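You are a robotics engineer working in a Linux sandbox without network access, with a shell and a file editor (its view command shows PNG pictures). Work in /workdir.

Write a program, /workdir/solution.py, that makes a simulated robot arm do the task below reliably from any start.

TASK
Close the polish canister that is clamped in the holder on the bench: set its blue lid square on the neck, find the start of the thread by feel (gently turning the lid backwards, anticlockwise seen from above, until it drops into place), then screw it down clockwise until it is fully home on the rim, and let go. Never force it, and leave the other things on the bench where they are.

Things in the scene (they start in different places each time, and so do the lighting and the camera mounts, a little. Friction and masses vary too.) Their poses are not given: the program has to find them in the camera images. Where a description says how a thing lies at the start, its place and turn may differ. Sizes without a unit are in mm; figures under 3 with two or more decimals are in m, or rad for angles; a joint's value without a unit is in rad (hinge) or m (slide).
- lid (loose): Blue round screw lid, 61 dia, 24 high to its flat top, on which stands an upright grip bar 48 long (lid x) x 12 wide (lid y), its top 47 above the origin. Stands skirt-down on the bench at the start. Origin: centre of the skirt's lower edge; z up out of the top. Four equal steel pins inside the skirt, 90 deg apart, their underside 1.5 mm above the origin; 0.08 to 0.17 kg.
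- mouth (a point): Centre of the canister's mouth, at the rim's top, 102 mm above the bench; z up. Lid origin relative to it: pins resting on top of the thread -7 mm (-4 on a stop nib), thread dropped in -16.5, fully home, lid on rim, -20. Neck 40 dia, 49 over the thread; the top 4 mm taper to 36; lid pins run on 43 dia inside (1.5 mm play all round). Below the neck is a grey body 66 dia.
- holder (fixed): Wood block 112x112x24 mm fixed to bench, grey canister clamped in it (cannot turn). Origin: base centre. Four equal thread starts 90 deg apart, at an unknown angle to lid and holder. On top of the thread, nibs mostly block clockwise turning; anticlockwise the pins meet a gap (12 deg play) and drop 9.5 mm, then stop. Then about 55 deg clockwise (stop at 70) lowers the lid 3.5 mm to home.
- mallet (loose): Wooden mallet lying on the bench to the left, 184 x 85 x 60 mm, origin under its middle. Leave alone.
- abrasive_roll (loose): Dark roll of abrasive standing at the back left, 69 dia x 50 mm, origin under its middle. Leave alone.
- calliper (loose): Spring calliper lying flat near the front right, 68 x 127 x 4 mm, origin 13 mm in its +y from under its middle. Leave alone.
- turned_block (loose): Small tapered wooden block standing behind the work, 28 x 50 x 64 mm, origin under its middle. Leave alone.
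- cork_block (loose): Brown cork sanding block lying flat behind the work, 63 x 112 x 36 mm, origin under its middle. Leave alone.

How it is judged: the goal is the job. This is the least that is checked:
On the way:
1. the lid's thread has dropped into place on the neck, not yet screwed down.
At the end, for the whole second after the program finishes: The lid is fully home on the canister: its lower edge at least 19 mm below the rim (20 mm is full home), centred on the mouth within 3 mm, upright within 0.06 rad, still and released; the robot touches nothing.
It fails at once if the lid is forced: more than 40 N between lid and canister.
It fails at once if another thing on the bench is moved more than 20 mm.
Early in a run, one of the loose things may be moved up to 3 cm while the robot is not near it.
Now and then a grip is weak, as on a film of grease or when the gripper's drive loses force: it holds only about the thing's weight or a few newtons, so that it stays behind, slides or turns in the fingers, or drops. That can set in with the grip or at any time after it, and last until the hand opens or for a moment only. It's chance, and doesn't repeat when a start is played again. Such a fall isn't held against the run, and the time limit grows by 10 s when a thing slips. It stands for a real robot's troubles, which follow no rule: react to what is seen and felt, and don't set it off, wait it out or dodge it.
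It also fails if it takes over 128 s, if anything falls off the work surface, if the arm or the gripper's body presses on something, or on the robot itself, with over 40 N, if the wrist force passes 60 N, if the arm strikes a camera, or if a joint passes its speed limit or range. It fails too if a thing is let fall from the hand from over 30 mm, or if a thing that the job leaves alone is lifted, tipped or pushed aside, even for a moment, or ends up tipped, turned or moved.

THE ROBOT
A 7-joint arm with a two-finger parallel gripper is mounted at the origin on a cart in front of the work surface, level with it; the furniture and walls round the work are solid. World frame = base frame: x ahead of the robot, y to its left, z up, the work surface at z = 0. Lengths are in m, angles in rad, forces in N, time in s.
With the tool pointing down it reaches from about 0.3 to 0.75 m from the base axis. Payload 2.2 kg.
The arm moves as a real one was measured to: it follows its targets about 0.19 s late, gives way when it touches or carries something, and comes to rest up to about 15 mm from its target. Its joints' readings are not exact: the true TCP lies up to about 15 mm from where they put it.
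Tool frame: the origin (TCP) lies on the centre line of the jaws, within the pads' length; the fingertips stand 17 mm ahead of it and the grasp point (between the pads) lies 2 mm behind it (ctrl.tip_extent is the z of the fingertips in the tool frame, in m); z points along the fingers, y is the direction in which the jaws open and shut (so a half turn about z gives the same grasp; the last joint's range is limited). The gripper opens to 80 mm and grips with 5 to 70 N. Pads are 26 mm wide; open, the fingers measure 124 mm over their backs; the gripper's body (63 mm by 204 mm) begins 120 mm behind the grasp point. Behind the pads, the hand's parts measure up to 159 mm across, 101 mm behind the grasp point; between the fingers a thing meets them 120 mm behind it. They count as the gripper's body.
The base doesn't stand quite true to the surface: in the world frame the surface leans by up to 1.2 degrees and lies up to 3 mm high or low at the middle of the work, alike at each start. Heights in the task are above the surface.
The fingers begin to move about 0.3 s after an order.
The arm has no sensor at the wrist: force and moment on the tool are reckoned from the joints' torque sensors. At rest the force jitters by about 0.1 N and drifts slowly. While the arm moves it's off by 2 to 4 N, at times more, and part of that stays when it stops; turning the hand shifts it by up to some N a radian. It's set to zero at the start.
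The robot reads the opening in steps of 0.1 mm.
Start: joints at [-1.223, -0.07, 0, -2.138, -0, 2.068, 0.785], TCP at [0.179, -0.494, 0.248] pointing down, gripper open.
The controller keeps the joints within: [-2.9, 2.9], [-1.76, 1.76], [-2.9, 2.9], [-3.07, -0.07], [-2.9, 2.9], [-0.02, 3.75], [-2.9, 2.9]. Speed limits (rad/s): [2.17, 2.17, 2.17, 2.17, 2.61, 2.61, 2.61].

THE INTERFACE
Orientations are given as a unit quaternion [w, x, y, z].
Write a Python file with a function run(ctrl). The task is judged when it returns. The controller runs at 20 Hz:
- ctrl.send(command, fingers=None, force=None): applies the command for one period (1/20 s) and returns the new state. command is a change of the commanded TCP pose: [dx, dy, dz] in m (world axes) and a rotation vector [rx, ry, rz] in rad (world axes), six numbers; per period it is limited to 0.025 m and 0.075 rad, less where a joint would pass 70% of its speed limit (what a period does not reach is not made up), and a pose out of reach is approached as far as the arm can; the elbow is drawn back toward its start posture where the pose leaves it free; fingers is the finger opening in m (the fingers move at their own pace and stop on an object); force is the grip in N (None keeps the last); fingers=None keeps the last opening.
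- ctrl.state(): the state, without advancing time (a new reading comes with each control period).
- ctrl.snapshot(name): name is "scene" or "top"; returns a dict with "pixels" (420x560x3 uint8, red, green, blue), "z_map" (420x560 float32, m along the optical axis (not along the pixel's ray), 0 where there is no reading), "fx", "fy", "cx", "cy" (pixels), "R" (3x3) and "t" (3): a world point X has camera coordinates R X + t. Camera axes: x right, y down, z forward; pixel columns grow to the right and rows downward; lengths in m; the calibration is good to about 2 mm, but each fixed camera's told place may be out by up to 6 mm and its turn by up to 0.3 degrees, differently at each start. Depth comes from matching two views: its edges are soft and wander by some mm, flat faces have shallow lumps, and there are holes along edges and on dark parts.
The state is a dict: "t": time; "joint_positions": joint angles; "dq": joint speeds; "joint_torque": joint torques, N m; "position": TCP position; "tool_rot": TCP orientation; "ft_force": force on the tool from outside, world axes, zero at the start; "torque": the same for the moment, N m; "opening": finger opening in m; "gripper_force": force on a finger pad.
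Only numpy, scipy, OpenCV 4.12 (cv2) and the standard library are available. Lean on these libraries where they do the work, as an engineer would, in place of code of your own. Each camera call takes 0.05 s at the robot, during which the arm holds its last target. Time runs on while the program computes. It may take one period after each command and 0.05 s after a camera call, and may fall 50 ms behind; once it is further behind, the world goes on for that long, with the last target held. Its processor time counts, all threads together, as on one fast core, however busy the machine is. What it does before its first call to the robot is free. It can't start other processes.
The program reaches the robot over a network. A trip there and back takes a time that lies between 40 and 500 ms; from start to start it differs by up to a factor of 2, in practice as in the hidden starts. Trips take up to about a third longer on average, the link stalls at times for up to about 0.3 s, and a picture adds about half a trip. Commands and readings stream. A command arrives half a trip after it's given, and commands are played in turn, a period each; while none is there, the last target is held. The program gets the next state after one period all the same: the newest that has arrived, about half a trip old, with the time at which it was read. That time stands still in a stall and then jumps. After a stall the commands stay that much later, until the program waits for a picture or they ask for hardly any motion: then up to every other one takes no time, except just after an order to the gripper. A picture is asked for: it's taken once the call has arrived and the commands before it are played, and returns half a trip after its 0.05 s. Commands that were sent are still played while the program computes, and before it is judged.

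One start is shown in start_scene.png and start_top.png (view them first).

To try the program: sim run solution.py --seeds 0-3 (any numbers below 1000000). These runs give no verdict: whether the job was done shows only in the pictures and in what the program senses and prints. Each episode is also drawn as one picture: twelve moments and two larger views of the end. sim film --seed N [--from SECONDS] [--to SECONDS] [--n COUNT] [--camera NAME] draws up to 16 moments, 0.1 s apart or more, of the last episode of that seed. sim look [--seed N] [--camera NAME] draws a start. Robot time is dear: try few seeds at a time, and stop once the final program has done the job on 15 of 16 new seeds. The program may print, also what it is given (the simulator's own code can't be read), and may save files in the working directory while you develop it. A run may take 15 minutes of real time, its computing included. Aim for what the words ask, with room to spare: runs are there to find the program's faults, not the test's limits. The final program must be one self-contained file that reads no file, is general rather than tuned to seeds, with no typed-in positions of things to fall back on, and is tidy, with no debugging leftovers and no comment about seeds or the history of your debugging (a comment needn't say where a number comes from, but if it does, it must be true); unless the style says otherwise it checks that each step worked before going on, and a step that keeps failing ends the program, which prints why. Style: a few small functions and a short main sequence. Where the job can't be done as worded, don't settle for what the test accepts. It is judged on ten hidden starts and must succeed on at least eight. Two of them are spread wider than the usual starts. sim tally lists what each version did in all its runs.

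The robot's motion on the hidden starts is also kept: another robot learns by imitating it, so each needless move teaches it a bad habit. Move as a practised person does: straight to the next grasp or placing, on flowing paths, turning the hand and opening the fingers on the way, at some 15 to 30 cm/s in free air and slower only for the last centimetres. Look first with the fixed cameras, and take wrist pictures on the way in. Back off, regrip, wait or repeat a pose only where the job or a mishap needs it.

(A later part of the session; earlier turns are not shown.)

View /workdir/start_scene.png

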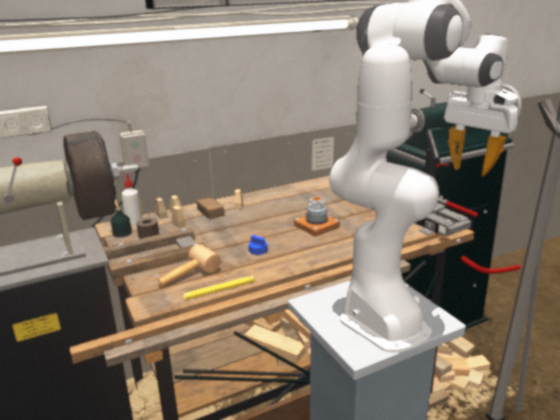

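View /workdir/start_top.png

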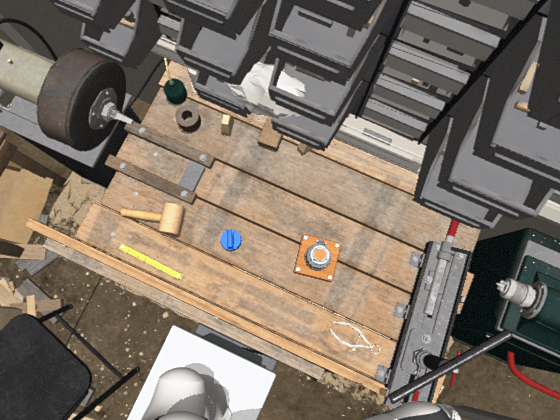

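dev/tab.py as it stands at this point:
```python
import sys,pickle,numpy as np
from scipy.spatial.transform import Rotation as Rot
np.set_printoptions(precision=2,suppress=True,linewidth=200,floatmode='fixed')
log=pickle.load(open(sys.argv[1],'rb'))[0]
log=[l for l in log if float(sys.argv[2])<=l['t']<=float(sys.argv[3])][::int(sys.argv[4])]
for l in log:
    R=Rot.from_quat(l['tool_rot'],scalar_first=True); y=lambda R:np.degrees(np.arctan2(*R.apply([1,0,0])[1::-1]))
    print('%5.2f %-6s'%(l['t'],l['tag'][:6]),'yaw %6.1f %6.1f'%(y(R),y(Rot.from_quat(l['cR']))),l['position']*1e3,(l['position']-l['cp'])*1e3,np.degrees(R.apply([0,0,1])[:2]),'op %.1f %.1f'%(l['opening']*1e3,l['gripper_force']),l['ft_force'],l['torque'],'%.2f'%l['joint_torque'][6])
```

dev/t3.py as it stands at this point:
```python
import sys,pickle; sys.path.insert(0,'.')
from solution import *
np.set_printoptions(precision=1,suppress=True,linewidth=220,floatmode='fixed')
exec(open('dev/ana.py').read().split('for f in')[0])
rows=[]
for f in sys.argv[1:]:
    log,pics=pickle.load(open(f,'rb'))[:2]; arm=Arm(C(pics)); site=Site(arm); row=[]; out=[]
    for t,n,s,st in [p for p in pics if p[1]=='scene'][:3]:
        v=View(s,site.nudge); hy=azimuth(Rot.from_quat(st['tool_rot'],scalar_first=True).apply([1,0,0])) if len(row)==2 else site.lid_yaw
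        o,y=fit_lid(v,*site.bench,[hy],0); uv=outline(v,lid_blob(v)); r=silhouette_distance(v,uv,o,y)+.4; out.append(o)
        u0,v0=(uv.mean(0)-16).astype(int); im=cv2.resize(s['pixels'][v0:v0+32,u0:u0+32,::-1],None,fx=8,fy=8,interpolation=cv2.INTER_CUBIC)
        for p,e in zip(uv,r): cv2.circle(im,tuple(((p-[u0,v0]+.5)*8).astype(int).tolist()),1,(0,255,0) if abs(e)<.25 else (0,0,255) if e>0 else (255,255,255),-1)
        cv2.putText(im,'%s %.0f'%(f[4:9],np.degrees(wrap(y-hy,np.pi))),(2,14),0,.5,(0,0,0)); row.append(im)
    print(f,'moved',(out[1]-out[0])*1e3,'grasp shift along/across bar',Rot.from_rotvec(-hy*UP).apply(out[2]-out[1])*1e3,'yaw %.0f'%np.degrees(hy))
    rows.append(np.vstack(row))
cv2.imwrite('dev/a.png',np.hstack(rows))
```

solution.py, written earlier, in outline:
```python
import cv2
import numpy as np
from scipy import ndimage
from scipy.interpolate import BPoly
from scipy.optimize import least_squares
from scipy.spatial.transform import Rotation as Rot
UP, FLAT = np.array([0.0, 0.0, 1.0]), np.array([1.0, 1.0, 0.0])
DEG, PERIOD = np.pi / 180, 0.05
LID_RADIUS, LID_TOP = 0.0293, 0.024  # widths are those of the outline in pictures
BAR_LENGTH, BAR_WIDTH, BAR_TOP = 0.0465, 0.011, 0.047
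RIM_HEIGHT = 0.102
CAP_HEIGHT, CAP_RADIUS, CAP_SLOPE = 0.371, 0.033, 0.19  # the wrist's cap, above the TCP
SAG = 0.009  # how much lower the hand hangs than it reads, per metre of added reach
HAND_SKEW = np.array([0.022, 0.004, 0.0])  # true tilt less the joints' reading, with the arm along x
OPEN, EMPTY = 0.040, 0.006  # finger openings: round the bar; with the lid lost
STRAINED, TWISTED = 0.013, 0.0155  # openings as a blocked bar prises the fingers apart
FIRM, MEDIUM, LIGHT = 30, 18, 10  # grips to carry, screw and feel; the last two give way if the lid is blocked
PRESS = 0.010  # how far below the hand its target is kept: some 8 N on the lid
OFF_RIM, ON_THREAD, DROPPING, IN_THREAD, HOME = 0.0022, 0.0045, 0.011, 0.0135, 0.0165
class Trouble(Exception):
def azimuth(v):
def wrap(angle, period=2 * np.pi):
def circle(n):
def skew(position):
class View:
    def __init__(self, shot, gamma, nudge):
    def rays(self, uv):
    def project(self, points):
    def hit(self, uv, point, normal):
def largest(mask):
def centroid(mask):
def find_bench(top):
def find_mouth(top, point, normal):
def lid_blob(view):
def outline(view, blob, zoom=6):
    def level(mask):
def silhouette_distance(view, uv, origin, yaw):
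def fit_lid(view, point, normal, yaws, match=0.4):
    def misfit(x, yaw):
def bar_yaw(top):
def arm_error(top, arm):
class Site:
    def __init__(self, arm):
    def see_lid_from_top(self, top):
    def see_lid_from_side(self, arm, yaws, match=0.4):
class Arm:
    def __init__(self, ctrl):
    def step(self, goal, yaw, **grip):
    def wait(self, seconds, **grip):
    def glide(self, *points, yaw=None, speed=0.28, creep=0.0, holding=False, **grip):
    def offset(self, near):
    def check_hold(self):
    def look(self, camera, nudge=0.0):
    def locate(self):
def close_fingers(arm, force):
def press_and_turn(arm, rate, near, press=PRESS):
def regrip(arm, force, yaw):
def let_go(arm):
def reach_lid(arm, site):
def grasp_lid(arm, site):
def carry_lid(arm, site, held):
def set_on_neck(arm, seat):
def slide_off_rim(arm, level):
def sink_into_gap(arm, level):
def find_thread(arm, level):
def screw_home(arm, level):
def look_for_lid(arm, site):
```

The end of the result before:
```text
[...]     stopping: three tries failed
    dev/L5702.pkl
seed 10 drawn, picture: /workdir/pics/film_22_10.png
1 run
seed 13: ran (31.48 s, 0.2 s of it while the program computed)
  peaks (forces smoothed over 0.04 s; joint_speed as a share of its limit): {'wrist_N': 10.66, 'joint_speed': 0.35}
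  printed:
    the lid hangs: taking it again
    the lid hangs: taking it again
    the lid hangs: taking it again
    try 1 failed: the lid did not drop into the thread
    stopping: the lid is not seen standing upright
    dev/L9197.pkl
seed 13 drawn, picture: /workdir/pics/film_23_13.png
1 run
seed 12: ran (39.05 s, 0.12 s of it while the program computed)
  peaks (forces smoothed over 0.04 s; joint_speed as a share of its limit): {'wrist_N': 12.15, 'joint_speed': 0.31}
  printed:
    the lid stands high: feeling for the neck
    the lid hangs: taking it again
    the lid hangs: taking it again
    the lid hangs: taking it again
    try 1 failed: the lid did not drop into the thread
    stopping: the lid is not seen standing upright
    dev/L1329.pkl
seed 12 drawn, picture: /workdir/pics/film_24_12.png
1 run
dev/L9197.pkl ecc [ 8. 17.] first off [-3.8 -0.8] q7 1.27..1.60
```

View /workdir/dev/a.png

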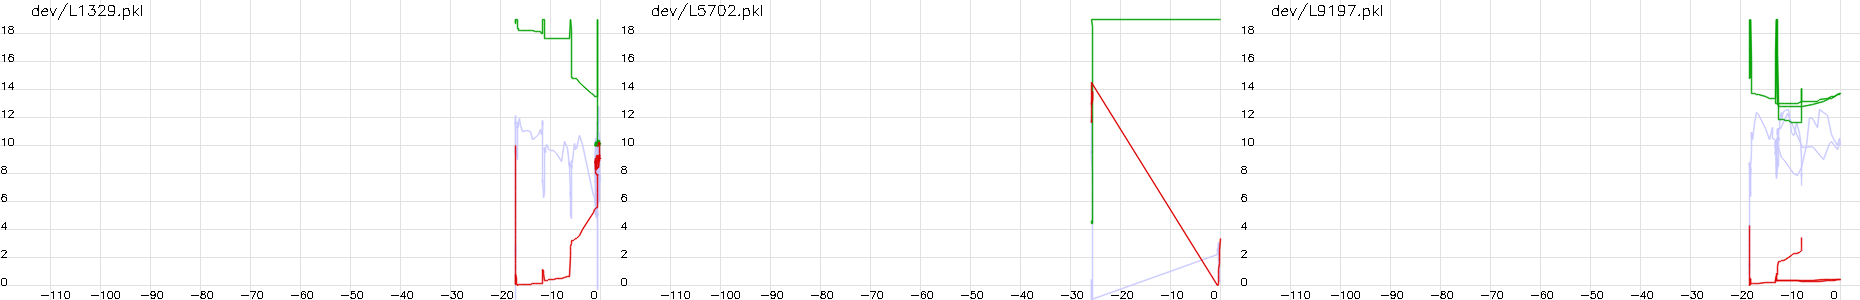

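```bash
cd /workdir; python3 dev/plot.py dev/L1329.pkl 9 99 dev/c0.png; python3 dev/plot.py dev/L9197.pkl 9 99 dev/c1.png; python3 dev/ana.py dev/L9197.pkl; python3 - <<'E'
import sys,pickle; sys.path.insert(0,'.')
from solution import *
np.set_printoptions(precision=4,suppress=True)
rows=[]
for f in('5702','9197','1329'):
    log,pics=pickle.load(open(f'dev/L{f}.pkl','rb')); row=[]
    t0=View(pics[0][2],1,0); b=find_bench(t0); m=find_mouth(t0,*b)
    for t,n,s,st in pics:
        if t in('look_for_lid',) :
            v=View(s,1,0)
            try: bl=lid_blob(v)
            except Trouble: print(f,n,'none'); continue
            u,w=centroid(bl).astype(int); print(f,n,bl.sum(),np.nanmedian(v.cloud[bl],0),m)
            row.append(cv2.resize(s['pixels'][w-25:w+25,u-25:u+25,::-1],None,fx=6,fy=6,interpolation=cv2.INTER_CUBIC))
    rows+=row
cv2.imwrite('dev/b.png',np.hstack(rows))
E
```

View /workdir/dev/b.png

View /workdir/dev/c0.png

View /workdir/dev/c1.png

```text
dev/L9197.pkl r 0.68>0.65 False perc [-7.0 -0.6] nocap [-7.0 -0.6] cyl [-8.1 -0.1] hover [ 2.5 -4.1] 13.2 ctrl [ 3.3 -2.7] slack [ 1.0 -6.6] ecc 8.4 tilt [-8.1  3.8] home 8.7 8.7 heldz 42.1
5702 scene 209 [ 0.4907 -0.0625  0.0234] [ 0.631  -0.2765  0.0918]
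5702 top 339 [ 0.502  -0.0609  0.0133] [ 0.631  -0.2765  0.0918]
5702 scene 210 [ 0.5233 -0.0534  0.0213] [ 0.631  -0.2765  0.0918]
5702 top 339 [ 0.5236 -0.0525  0.0143] [ 0.631  -0.2765  0.0918]
5702 scene 184 [ 0.5283 -0.0477  0.0208] [ 0.631  -0.2765  0.0918]
5702 top 331 [ 0.5352 -0.0575  0.0168] [ 0.631  -0.2765  0.0918]
9197 scene 181 [ 0.6932 -0.0406  0.0465] [ 0.6446 -0.1023  0.103 ]
9197 top 305 [ 0.7225 -0.0154  0.0354] [ 0.6446 -0.1023  0.103 ]
1329 scene none
1329 top 409 [ 0.4654 -0.1729  0.1109] [ 0.4561 -0.1633  0.0978]
```

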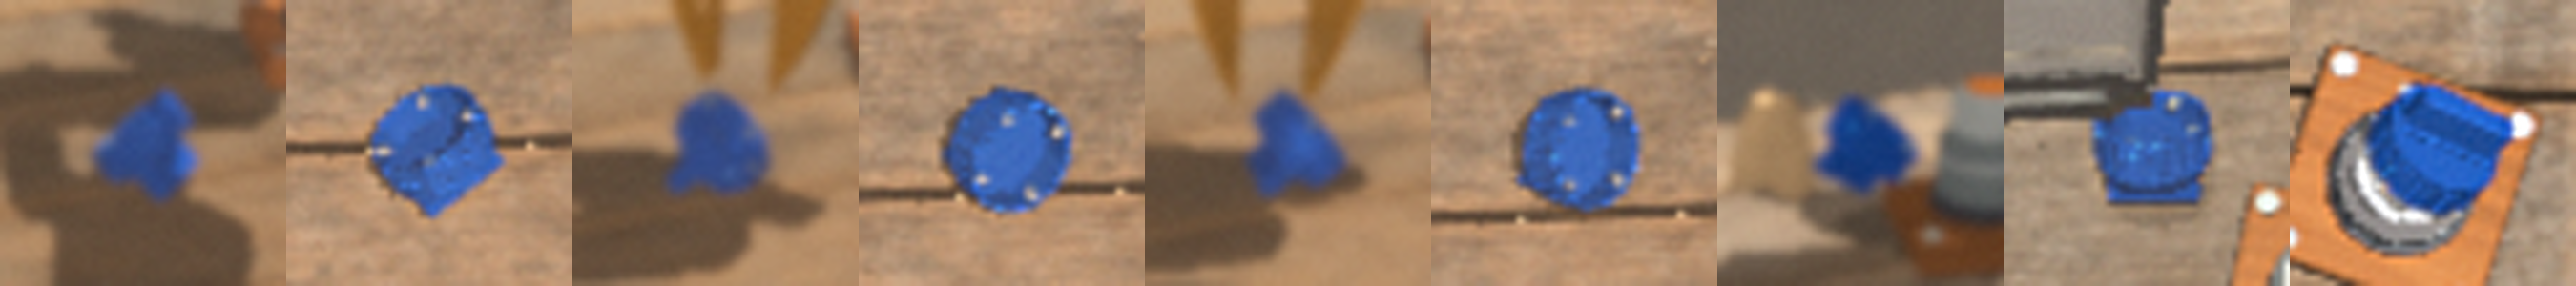

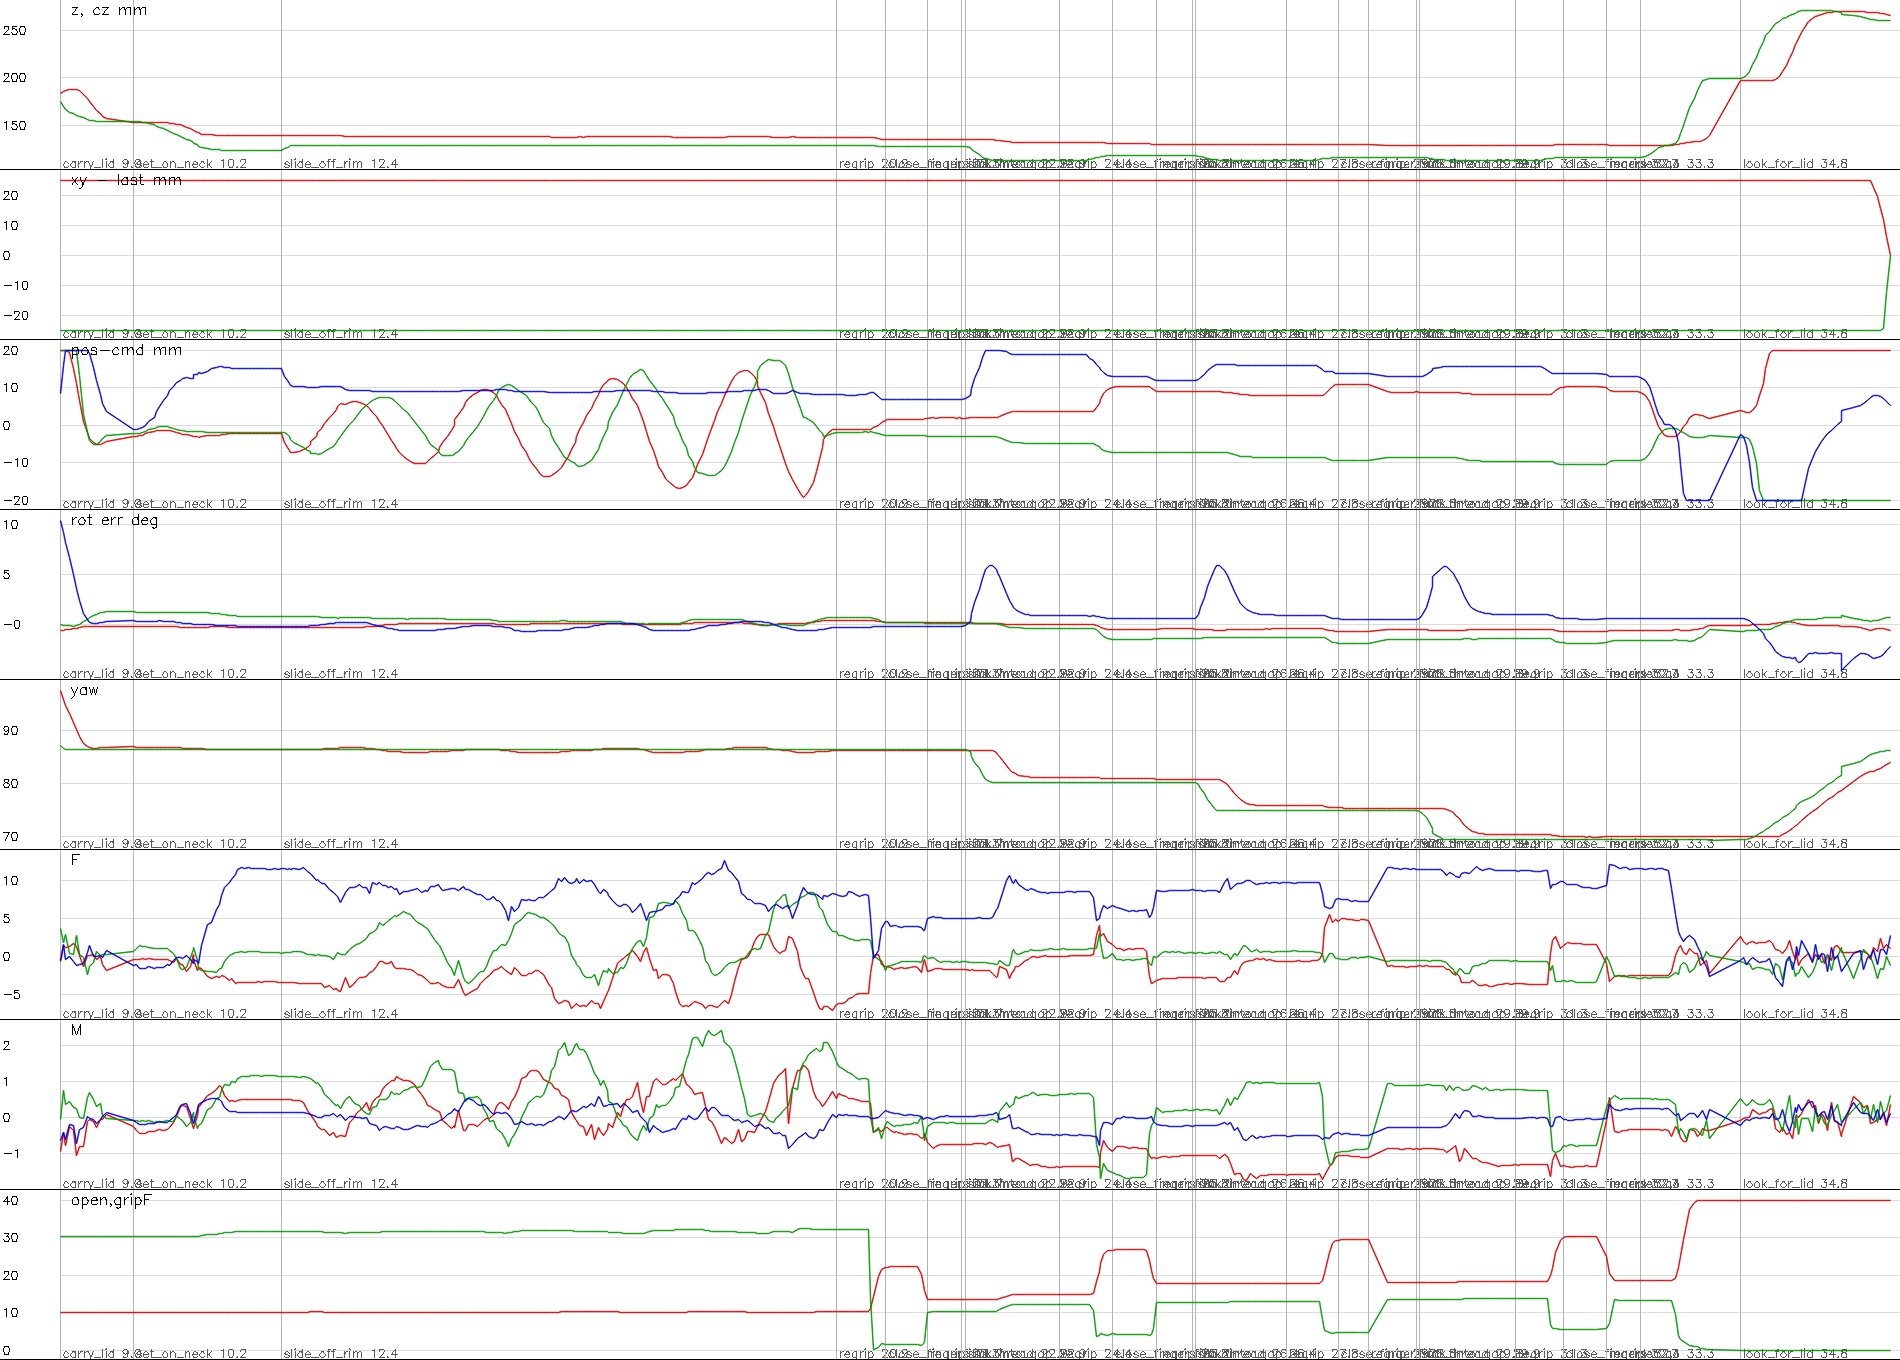

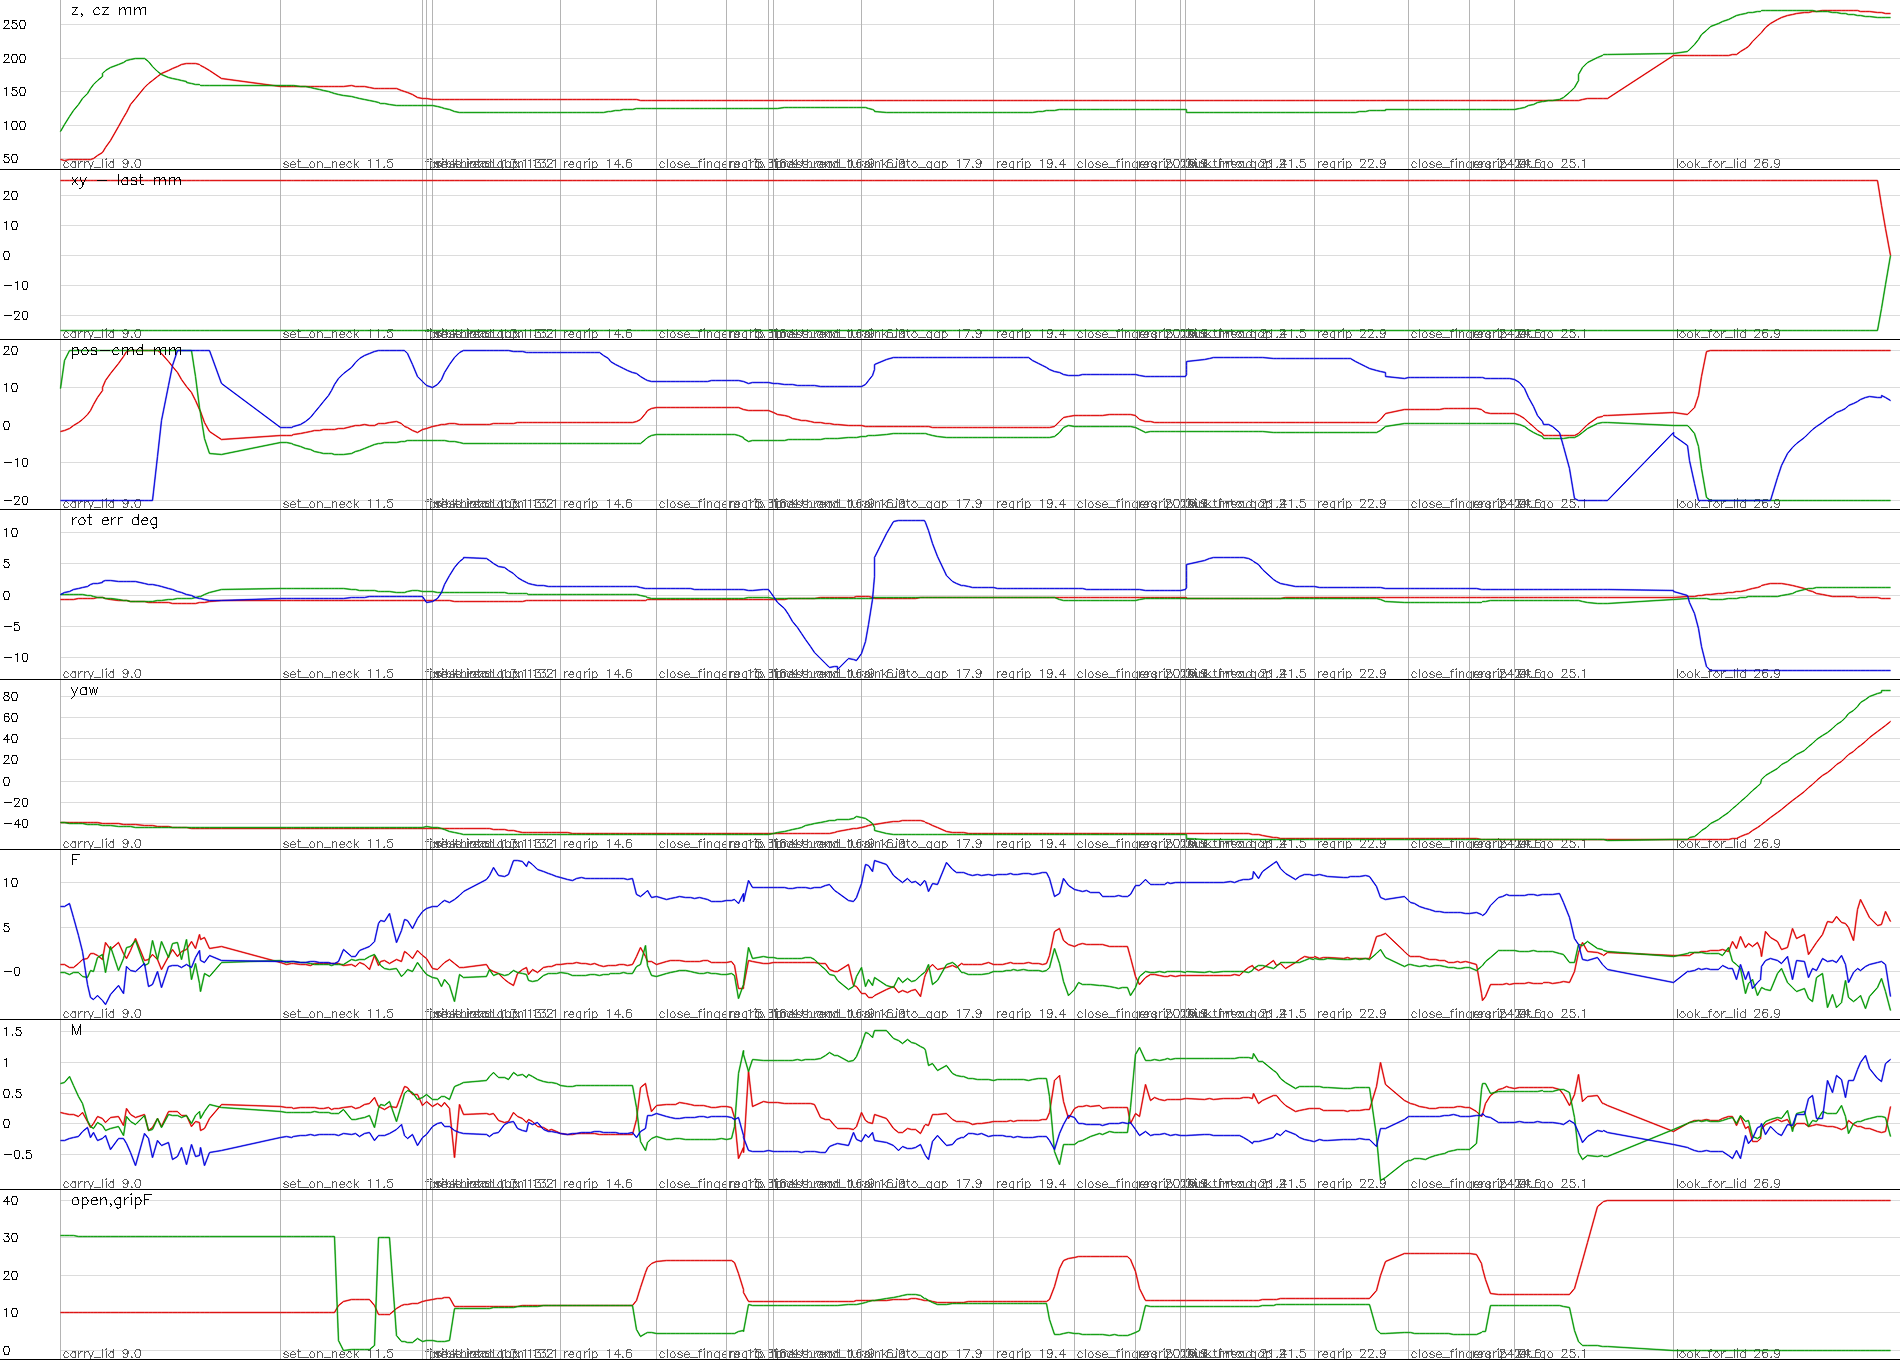

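```bash
cd /workdir; python3 dev/tab.py dev/L1329.pkl 10.2 21 4 | cut -c1-150; python3 dev/tab.py dev/L9197.pkl 11.4 15 3| cut -c1-150; python3 dev/t3.py dev/L9197.pkl dev/L1329.pkl dev/L5702.pkl; sim film --seed 13 --from 11.5 --to 26.5 --n 8; ls -t pics | head -1
```

View /workdir/dev/a.png

```text
10.21 set_on yaw   86.9   86.5 [ 467.32 -184.37  152.70] [-3.07 -2.24 -1.16] [-0.59 -0.40] op 10.0 30.3 [-0.46  1.07 -1.09] [-0.37 -0.08 -0.15] -0.11
10.40 set_on yaw   86.9   86.5 [ 467.34 -184.43  152.71] [-2.06 -1.24  0.90] [-0.58 -0.40] op 10.0 30.3 [-0.24  1.11 -1.40] [-0.39 -0.08 -0.18] -0.12
10.63 set_on yaw   86.9   86.5 [ 467.39 -184.31  152.69] [-1.34 -0.40  6.52] [-0.58 -0.40] op 10.0 30.3 [-0.39  1.10 -1.42] [-0.35 -0.11 -0.14] -0.12
10.83 set_on yaw   86.8   86.5 [ 466.67 -185.16  151.31] [-1.89 -1.07 11.25] [-0.53 -0.41] op 10.0 30.3 [-0.34 -0.23 -0.21] [0.02 0.06 0.07] 0.05
11.03 set_on yaw   86.6   86.5 [ 465.61 -185.93  146.34] [-2.91 -1.79 12.39] [-0.53 -0.43] op 10.0 30.3 [-1.34 -0.20 -0.43] [-0.03 -0.15  0.11] 0.04
11.17 set_on yaw   86.6   86.5 [ 465.30 -185.97  141.99] [-3.20 -1.82 14.03] [-0.55 -0.43] op 10.0 30.3 [-1.48 -1.61 -0.92] [ 0.28 -0.24  0.37] 0.28
11.43 set_on yaw   86.5   86.5 [ 465.75 -186.07  139.81] [-2.76 -1.92 15.42] [-0.45 -0.41] op 10.0 30.9 [-2.72 -2.11  6.14] [0.77 0.53 0.53] 0.32
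11.63 set_on yaw   86.4   86.5 [ 466.15 -186.10  139.22] [-2.36 -1.95 15.21] [-0.26 -0.43] op 10.1 31.4 [-3.15  0.17  9.70] [0.44 0.89 0.17] -0.06
11.82 set_on yaw   86.4   86.5 [ 466.27 -186.21  138.98] [-2.23 -2.06 14.97] [-0.18 -0.43] op 10.1 31.5 [-3.48  0.61 11.70] [0.50 1.15 0.13] -0.12
12.03 set_on yaw   86.4   86.5 [ 466.28 -186.22  138.97] [-2.23 -2.07 14.96] [-0.18 -0.43] op 10.1 31.6 [-3.40  0.59 11.65] [0.50 1.17 0.13] -0.13
12.22 set_on yaw   86.4   86.5 [ 466.28 -186.23  138.97] [-2.23 -2.08 14.96] [-0.17 -0.43] op 10.1 31.6 [-3.37  0.46 11.46] [0.51 1.16 0.15] -0.10
12.43 slide_ yaw   86.4   86.5 [ 466.27 -186.23  138.97] [-2.23 -2.08 14.96] [-0.17 -0.42] op 10.1 31.6 [-3.42  0.38 11.57] [0.50 1.14 0.15] -0.12
12.57 slide_ yaw   86.4   86.5 [ 466.27 -186.24  138.96] [-7.23 -3.80 10.64] [-0.17 -0.42] op 10.1 31.5 [-3.44  0.46 11.51] [0.51 1.14 0.15] -0.07
12.83 slide_ yaw   86.4   86.5 [ 466.37 -186.11  138.98] [-5.94 -6.69 10.09] [-0.16 -0.42] op 10.1 31.5 [-3.64  0.29 11.22] [0.20 1.12 0.10] -0.14
12.99 slide_ yaw   86.5   86.5 [ 466.90 -185.56  139.07] [-2.00 -7.74 10.11] [-0.11 -0.44] op 10.2 31.5 [-3.54  0.20 10.15] [-0.24  0.98  0.01] -0.11
13.23 slide_ yaw   86.7   86.5 [ 468.14 -184.19  139.25] [ 3.16 -5.61 10.29] [ 0.01 -0.48] op 10.1 31.4 [-4.35 -0.35  8.49] [-0.43  0.39  0.12] 0.22
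13.42 slide_ yaw   86.8   86.5 [ 467.74 -182.89  138.47] [ 5.59 -1.27  9.50] [-0.06 -0.43] op 10.0 31.2 [-2.73  0.29  8.50] [-0.52  0.50 -0.08] 0.00
13.62 slide_ yaw   86.8   86.5 [ 467.65 -182.67  138.17] [6.02 3.23 9.21] [-0.05 -0.43] op 10.1 31.3 [-2.85  1.71  9.44] [ 0.21  0.32 -0.01] -0.02
13.82 slide_ yaw   86.6   86.5 [ 467.22 -183.14  138.02] [3.40 6.65 9.05] [-0.01 -0.36] op 10.0 31.3 [-2.02  3.17  9.74] [ 0.42  0.28 -0.19] -0.37
14.03 slide_ yaw   86.2   86.5 [ 466.56 -184.32  137.85] [-1.45  7.40  8.89] [ 0.04 -0.22] op 10.0 31.5 [-1.00  4.28  9.41] [ 0.90  0.49 -0.24] -0.58
14.19 slide_ yaw   86.0   86.5 [ 466.31 -184.87  137.83] [-6.38  5.91  8.86] [ 0.07 -0.12] op 10.0 31.6 [-1.60  5.21  9.02] [ 1.14  0.67 -0.25] -0.67
14.41 slide_ yaw   85.9   86.5 [ 466.26 -185.01  137.83] [-9.75  2.14  8.87] [ 0.09 -0.07] op 10.0 31.6 [-1.70  5.47  8.68] [ 1.00  0.83 -0.31] -0.68
14.63 slide_ yaw   86.0   86.5 [ 466.45 -184.80  137.86] [-10.14  -2.70   8.89] [ 0.09 -0.07] op 10.0 31.6 [-2.87  3.78  8.76] [ 0.47  1.10 -0.25] -0.
14.83 slide_ yaw   86.0   86.5 [ 466.93 -184.49  137.85] [-7.07 -6.93  8.88] [ 0.10 -0.08] op 10.1 31.6 [-3.46  1.53  9.48] [ 0.16  1.59 -0.12] -0.46
15.03 slide_ yaw   86.2   86.5 [ 467.60 -183.35  137.98] [-1.49 -8.01  9.01] [ 0.12 -0.08] op 10.1 31.5 [-4.09 -1.54  8.99] [-0.30  1.35  0.13] -0.05
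15.22 slide_ yaw   86.3   86.5 [ 468.22 -182.03  138.07] [ 4.56 -5.56  9.10] [ 0.13 -0.09] op 10.1 31.5 [-4.82 -2.85  9.24] [-0.37  0.68  0.41] 0.36
15.43 slide_ yaw   86.4   86.5 [ 468.61 -181.19  138.16] [ 8.76 -0.50  9.20] [ 0.14 -0.09] op 10.1 31.5 [-4.19 -2.37  8.21] [-0.26  0.60  0.37] 0.36
15.62 slide_ yaw   86.4   86.5 [ 468.30 -181.34  138.23] [9.07 5.17 9.27] [ 0.18 -0.10] op 10.1 31.4 [-2.58 -0.30  7.55] [-0.03 -0.10  0.20] 0.13
15.81 slide_ yaw   86.3   86.5 [ 467.77 -181.66  138.35] [ 5.54 10.04  9.38] [ 0.33 -0.15] op 10.1 31.3 [-1.40  1.54  6.93] [ 0.42 -0.42  0.11] -0.05
16.01 slide_ yaw   86.0   86.5 [ 466.07 -184.29  137.95] [-1.77  9.91  8.98] [ 0.31 -0.14] op 10.0 31.5 [-1.51  4.25  5.90] [ 0.55 -0.48 -0.20] -0.62
16.23 slide_ yaw   85.9   86.5 [ 465.26 -185.85  137.81] [-8.75  7.03  8.84] [ 0.30 -0.12] op 10.0 31.9 [-2.26  5.80  7.50] [ 1.27  0.42 -0.21] -0.58
16.40 slide_ yaw   85.9   86.5 [ 465.23 -185.91  137.78] [-13.10   2.16   8.81] [ 0.31 -0.09] op 10.0 31.9 [-2.09  5.18  7.79] [ 1.21  0.56 -0.18] -0.
16.62 slide_ yaw   85.9   86.5 [ 465.95 -185.86  137.61] [-13.05  -4.36   8.65] [ 0.31 -0.09] op 10.1 32.0 [-5.63  3.93  9.00] [ 0.80  1.43 -0.05] -0.
16.83 slide_ yaw   86.1   86.5 [ 467.23 -184.92  137.62] [-8.36 -9.27  8.65] [ 0.32 -0.09] op 10.2 31.9 [-5.97  1.65  9.77] [0.49 1.74 0.08] -0.15
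17.00 slide_ yaw   86.3   86.5 [ 468.08 -183.80  137.72] [ -1.18 -10.94   8.75] [ 0.34 -0.10] op 10.2 31.7 [-6.61 -1.45  9.62] [-0.23  1.89  0.21] 0.1
17.23 slide_ yaw   86.4   86.5 [ 468.61 -182.57  137.83] [ 6.26 -8.20  8.86] [ 0.35 -0.10] op 10.3 31.6 [-6.22 -2.42  9.55] [-0.61  1.22  0.30] 0.28
17.43 slide_ yaw   86.6   86.5 [ 469.21 -180.82  138.01] [11.67 -1.06  9.04] [ 0.37 -0.11] op 10.3 31.5 [-4.79 -2.13  8.46] [-0.35  0.77  0.34] 0.50
17.62 slide_ yaw   86.7   86.5 [ 468.50 -179.77  138.17] [11.69  7.34  9.21] [ 0.39 -0.11] op 10.1 31.2 [-0.48 -1.46  6.53] [ 0.04 -0.09  0.29] 0.34
17.82 slide_ yaw   86.6   86.5 [ 467.70 -180.15  138.30] [ 7.07 13.46  9.33] [ 0.56 -0.17] op 10.1 31.1 [0.73 1.09 5.83] [ 0.59 -0.52  0.14] 0.06
18.02 slide_ yaw   86.2   86.5 [ 466.07 -183.36  138.21] [-1.60 13.32  9.24] [ 0.58 -0.18] op 10.0 31.3 [1.21 2.46 4.80] [ 0.57 -0.37 -0.14] -0.52
18.22 slide_ yaw   85.9   86.5 [ 464.27 -186.65  137.83] [-11.06   8.34   8.86] [ 0.53 -0.16] op 10.0 31.9 [-2.89  7.00  6.01] [ 1.03  0.27 -0.34] -0.
18.43 slide_ yaw   86.0   86.5 [ 464.37 -186.83  137.71] [-16.26   2.17   8.75] [ 0.53 -0.15] op 10.0 32.0 [-3.60  6.91  7.01] [ 1.09  0.61 -0.30] -0.
18.63 slide_ yaw   86.0   86.5 [ 465.24 -186.95  137.41] [-16.17  -6.06   8.44] [ 0.33 -0.08] op 10.1 32.1 [-6.53  4.72  8.48] [ 0.91  1.61 -0.06] -0.
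18.81 slide_ yaw   86.1   86.5 [ 466.53 -186.30  137.36] [-10.66 -12.56   8.39] [0.12 0.00] op 10.2 32.1 [-6.14  2.69  9.75] [ 0.67  2.23 -0.02] -0.22
19.02 slide_ yaw   86.4   86.5 [ 468.48 -183.96  137.54] [ -0.95 -13.58   8.57] [ 0.15 -0.01] op 10.3 31.7 [-6.52 -2.07 10.79] [-0.12  2.31  0.27] 0.3
19.23 slide_ yaw   86.5   86.5 [ 468.79 -183.19  137.57] [  7.77 -10.94   8.60] [ 0.16 -0.01] op 10.3 31.7 [-5.81 -1.45 12.73] [-0.57  2.10  0.07] 0.2
19.43 slide_ yaw   86.8   86.5 [ 469.11 -180.81  138.02] [13.88 -1.98  9.05] [ 0.19 -0.01] op 10.2 31.4 [-1.50 -0.57  9.84] [-0.35  1.21 -0.05] 0.20
19.62 slide_ yaw   86.9   86.5 [ 468.33 -179.66  138.16] [13.93  8.05  9.20] [ 0.40 -0.09] op 10.1 31.3 [0.55 0.77 7.54] [-0.38  0.02 -0.13] -0.07
19.77 slide_ yaw   86.9   86.5 [ 467.59 -179.54  138.38] [ 8.57 15.98  9.41] [ 0.69 -0.21] op 10.1 31.2 [2.86 1.02 7.02] [-0.08  0.12 -0.19] -0.13
20.02 slide_ yaw   86.4   86.5 [ 464.42 -181.88  137.39] [-3.08 17.28  8.42] [ 0.63 -0.14] op 10.0 31.7 [0.75 7.24 6.86] [ 1.08 -0.00 -0.46] -0.77
20.21 slide_ yaw   86.2   86.5 [ 464.22 -183.28  137.63] [-12.43  13.82   8.66] [ 0.70 -0.07] op 10.0 31.5 [2.58 6.37 6.73] [-0.18  0.34 -0.86] -1.22
20.43 slide_ yaw   85.9   86.5 [ 463.70 -187.88  137.31] [-19.24   2.05   8.35] [ 0.69 -0.05] op 10.1 32.4 [-2.44  7.94  9.08] [ 1.45  1.53 -0.46] -0.
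20.63 slide_ yaw   86.0   86.5 [ 464.77 -187.95  137.09] [-12.40  -0.33   8.13] [0.25 0.13] op 10.2 32.3 [-5.91  7.75  8.19] [ 0.52  1.93 -0.53] -0.90
20.79 slide_ yaw   86.1   86.5 [ 466.42 -187.17  137.01] [-2.33 -2.92  8.04] [-0.03  0.24] op 10.2 32.2 [-6.64  4.20  7.88] [ 0.50  2.08 -0.13] -0.29
11.48 set_on yaw  -44.9  -44.4 [ 646.88 -116.01  158.38] [-2.85 -4.55 -0.79] [ 0.17 -1.25] op 10.0 30.3 [0.97 1.18 1.18] [ 0.29  0.21 -0.22] -0.50
11.62 set_on yaw  -44.9  -44.4 [ 646.89 -116.00  158.38] [-2.50 -5.15 -0.31] [ 0.17 -1.25] op 10.0 30.3 [0.86 1.10 1.07] [ 0.25  0.18 -0.20] -0.45
11.81 set_on yaw  -44.9  -44.4 [ 646.89 -116.01  158.38] [-1.70 -6.65  2.11] [ 0.17 -1.25] op 10.0 30.3 [0.71 0.86 1.15] [ 0.26  0.19 -0.18] -0.40
11.96 set_on yaw  -44.9  -44.4 [ 646.89 -116.02  158.38] [-1.24 -7.50  6.35] [ 0.17 -1.25] op 10.0 30.3 [0.87 0.74 1.04] [ 0.25  0.18 -0.17] -0.41
12.07 set_on yaw  -44.9  -44.4 [ 646.89 -116.01  158.38] [-1.08 -7.80 10.81] [ 0.17 -1.25] op 10.0 30.3 [0.93 0.73 0.88] [ 0.24  0.17 -0.18] -0.45
12.27 set_on yaw  -44.9  -44.4 [ 647.60 -115.59  158.42] [-0.30 -7.50 15.33] [ 0.30 -1.25] op 13.5 0.1 [0.79 1.35 1.72] [ 0.29  0.06 -0.18] -0.38
12.41 set_on yaw  -44.8  -44.4 [ 647.91 -114.28  157.18] [ 0.03 -6.24 18.56] [ 0.43 -1.22] op 13.5 0.2 [0.82 1.37 2.64] [ 0.31  0.10 -0.16] -0.29
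12.57 set_on yaw  -44.6  -44.4 [ 648.16 -112.96  154.91] [ 0.29 -4.93 20.75] [ 0.62 -1.20] op 9.5 30.0 [0.68 1.07 5.43] [ 0.28  0.25 -0.18] -0.31
12.68 set_on yaw  -44.6  -44.4 [ 648.41 -112.74  154.77] [ 0.54 -4.71 24.25] [ 0.68 -1.20] op 9.5 30.1 [0.90 0.26 6.53] [ 0.28  0.36 -0.15] -0.23
12.86 set_on yaw  -44.6  -44.4 [ 647.60 -112.34  149.93] [-0.27 -4.31 20.89] [ 0.69 -1.19] op 12.1 2.2 [ 2.26 -0.28  5.81] [ 0.61  0.50 -0.19] -0.35
13.00 set_on yaw  -44.6  -44.4 [ 645.85 -112.04  141.84] [-2.01 -4.01 12.93] [ 0.42 -1.15] op 12.4 3.0 [2.38 1.01 5.96] [ 0.47  0.40 -0.36] -0.45
13.17 sink_i yaw  -44.6  -43.5 [ 647.38 -112.22  138.99] [-0.45 -4.17 10.10] [ 0.65 -1.18] op 13.5 2.6 [ 0.33 -0.72  7.31] [ 0.29  0.40 -0.05] -0.12
13.30 sink_i yaw  -44.6  -46.3 [ 647.99 -112.31  138.84] [ 0.16 -4.26 14.04] [ 0.79 -1.21] op 13.9 2.4 [ 0.99 -0.96  7.94] [ 0.34  0.45 -0.04] -0.10
13.46 sink_i yaw  -44.6  -50.0 [ 648.06 -112.83  138.62] [ 0.23 -4.78 19.31] [ 0.85 -1.22] op 11.6 11.0 [ 0.40 -0.38  8.58] [ 0.31  0.64 -0.15] -0.24
13.51 sink_i yaw  -44.6  -50.6 [ 648.05 -112.87  138.62] [ 0.22 -4.82 20.21] [ 0.85 -1.22] op 11.6 11.0 [ 0.50 -0.65  9.01] [ 0.16  0.67 -0.16] -0.38
13.77 sink_i yaw  -44.7  -50.6 [ 648.05 -112.86  138.49] [ 0.22 -4.81 20.08] [ 0.86 -1.22] op 11.6 11.1 [ 0.73 -0.54 10.31] [ 0.17  0.71 -0.18] 0.33
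13.89 sink_i yaw  -45.9  -50.6 [ 648.14 -112.87  138.37] [ 0.31 -4.82 19.96] [ 0.89 -1.22] op 11.6 11.2 [-0.26 -0.25 10.75] [ 0.06  0.76 -0.14] 0.23
14.06 sink_i yaw  -47.1  -50.6 [ 648.27 -112.97  138.12] [ 0.44 -4.92 19.70] [ 0.95 -1.23] op 11.7 11.4 [-1.58  0.11 12.54] [0.18 0.83 0.04] 0.49
14.20 sink_i yaw  -48.6  -50.6 [ 648.52 -113.04  137.86] [ 0.69 -4.99 19.44] [ 1.03 -1.24] op 11.8 11.7 [ 0.44 -0.38 11.82] [ 0.02  0.75 -0.12] 0.25
14.32 sink_i yaw  -49.0  -50.6 [ 648.57 -113.06  137.83] [ 0.74 -5.01 19.41] [ 1.05 -1.25] op 11.8 11.7 [-0.12 -0.99 11.46] [-0.04  0.72  0.02] 0.43
14.48 sink_i yaw  -49.2  -50.6 [ 648.59 -113.06  137.82] [ 0.76 -5.01 19.41] [ 1.05 -1.25] op 11.8 11.8 [ 0.60 -0.25 10.95] [-0.09  0.67 -0.13] 0.26
14.66 regrip yaw  -49.2  -50.6 [ 648.59 -113.06  137.82] [ 0.76 -5.01 19.40] [ 1.05 -1.25] op 11.8 11.8 [ 0.88 -0.23 10.38] [-0.17  0.62 -0.17] 0.23
14.81 regrip yaw  -49.2  -50.6 [ 648.59 -113.07  137.82] [ 0.76 -5.02 19.41] [ 1.05 -1.25] op 11.8 11.8 [ 0.92 -0.47 10.55] [-0.15  0.62 -0.14] 0.25
14.96 regrip yaw  -49.2  -50.6 [ 648.59 -113.07  137.81] [ 0.76 -5.02 19.40] [ 1.05 -1.25] op 11.8 11.8 [ 0.85 -0.35 10.50] [-0.16  0.62 -0.13] 0.29
picture: /workdir/pics/part_2_13.png
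part_2_13.png
Traceback (most recent call last):
  File "/workdir/dev/t3.py", line 9, in <module>
    v=View(s,site.nudge); hy=azimuth(Rot.from_quat(st['tool_rot'],scalar_first=True).apply([1,0,0])) if len(row)==2 else site.lid_yaw
TypeError: View.__init__() missing 1 required positional argument: 'nudge'
```

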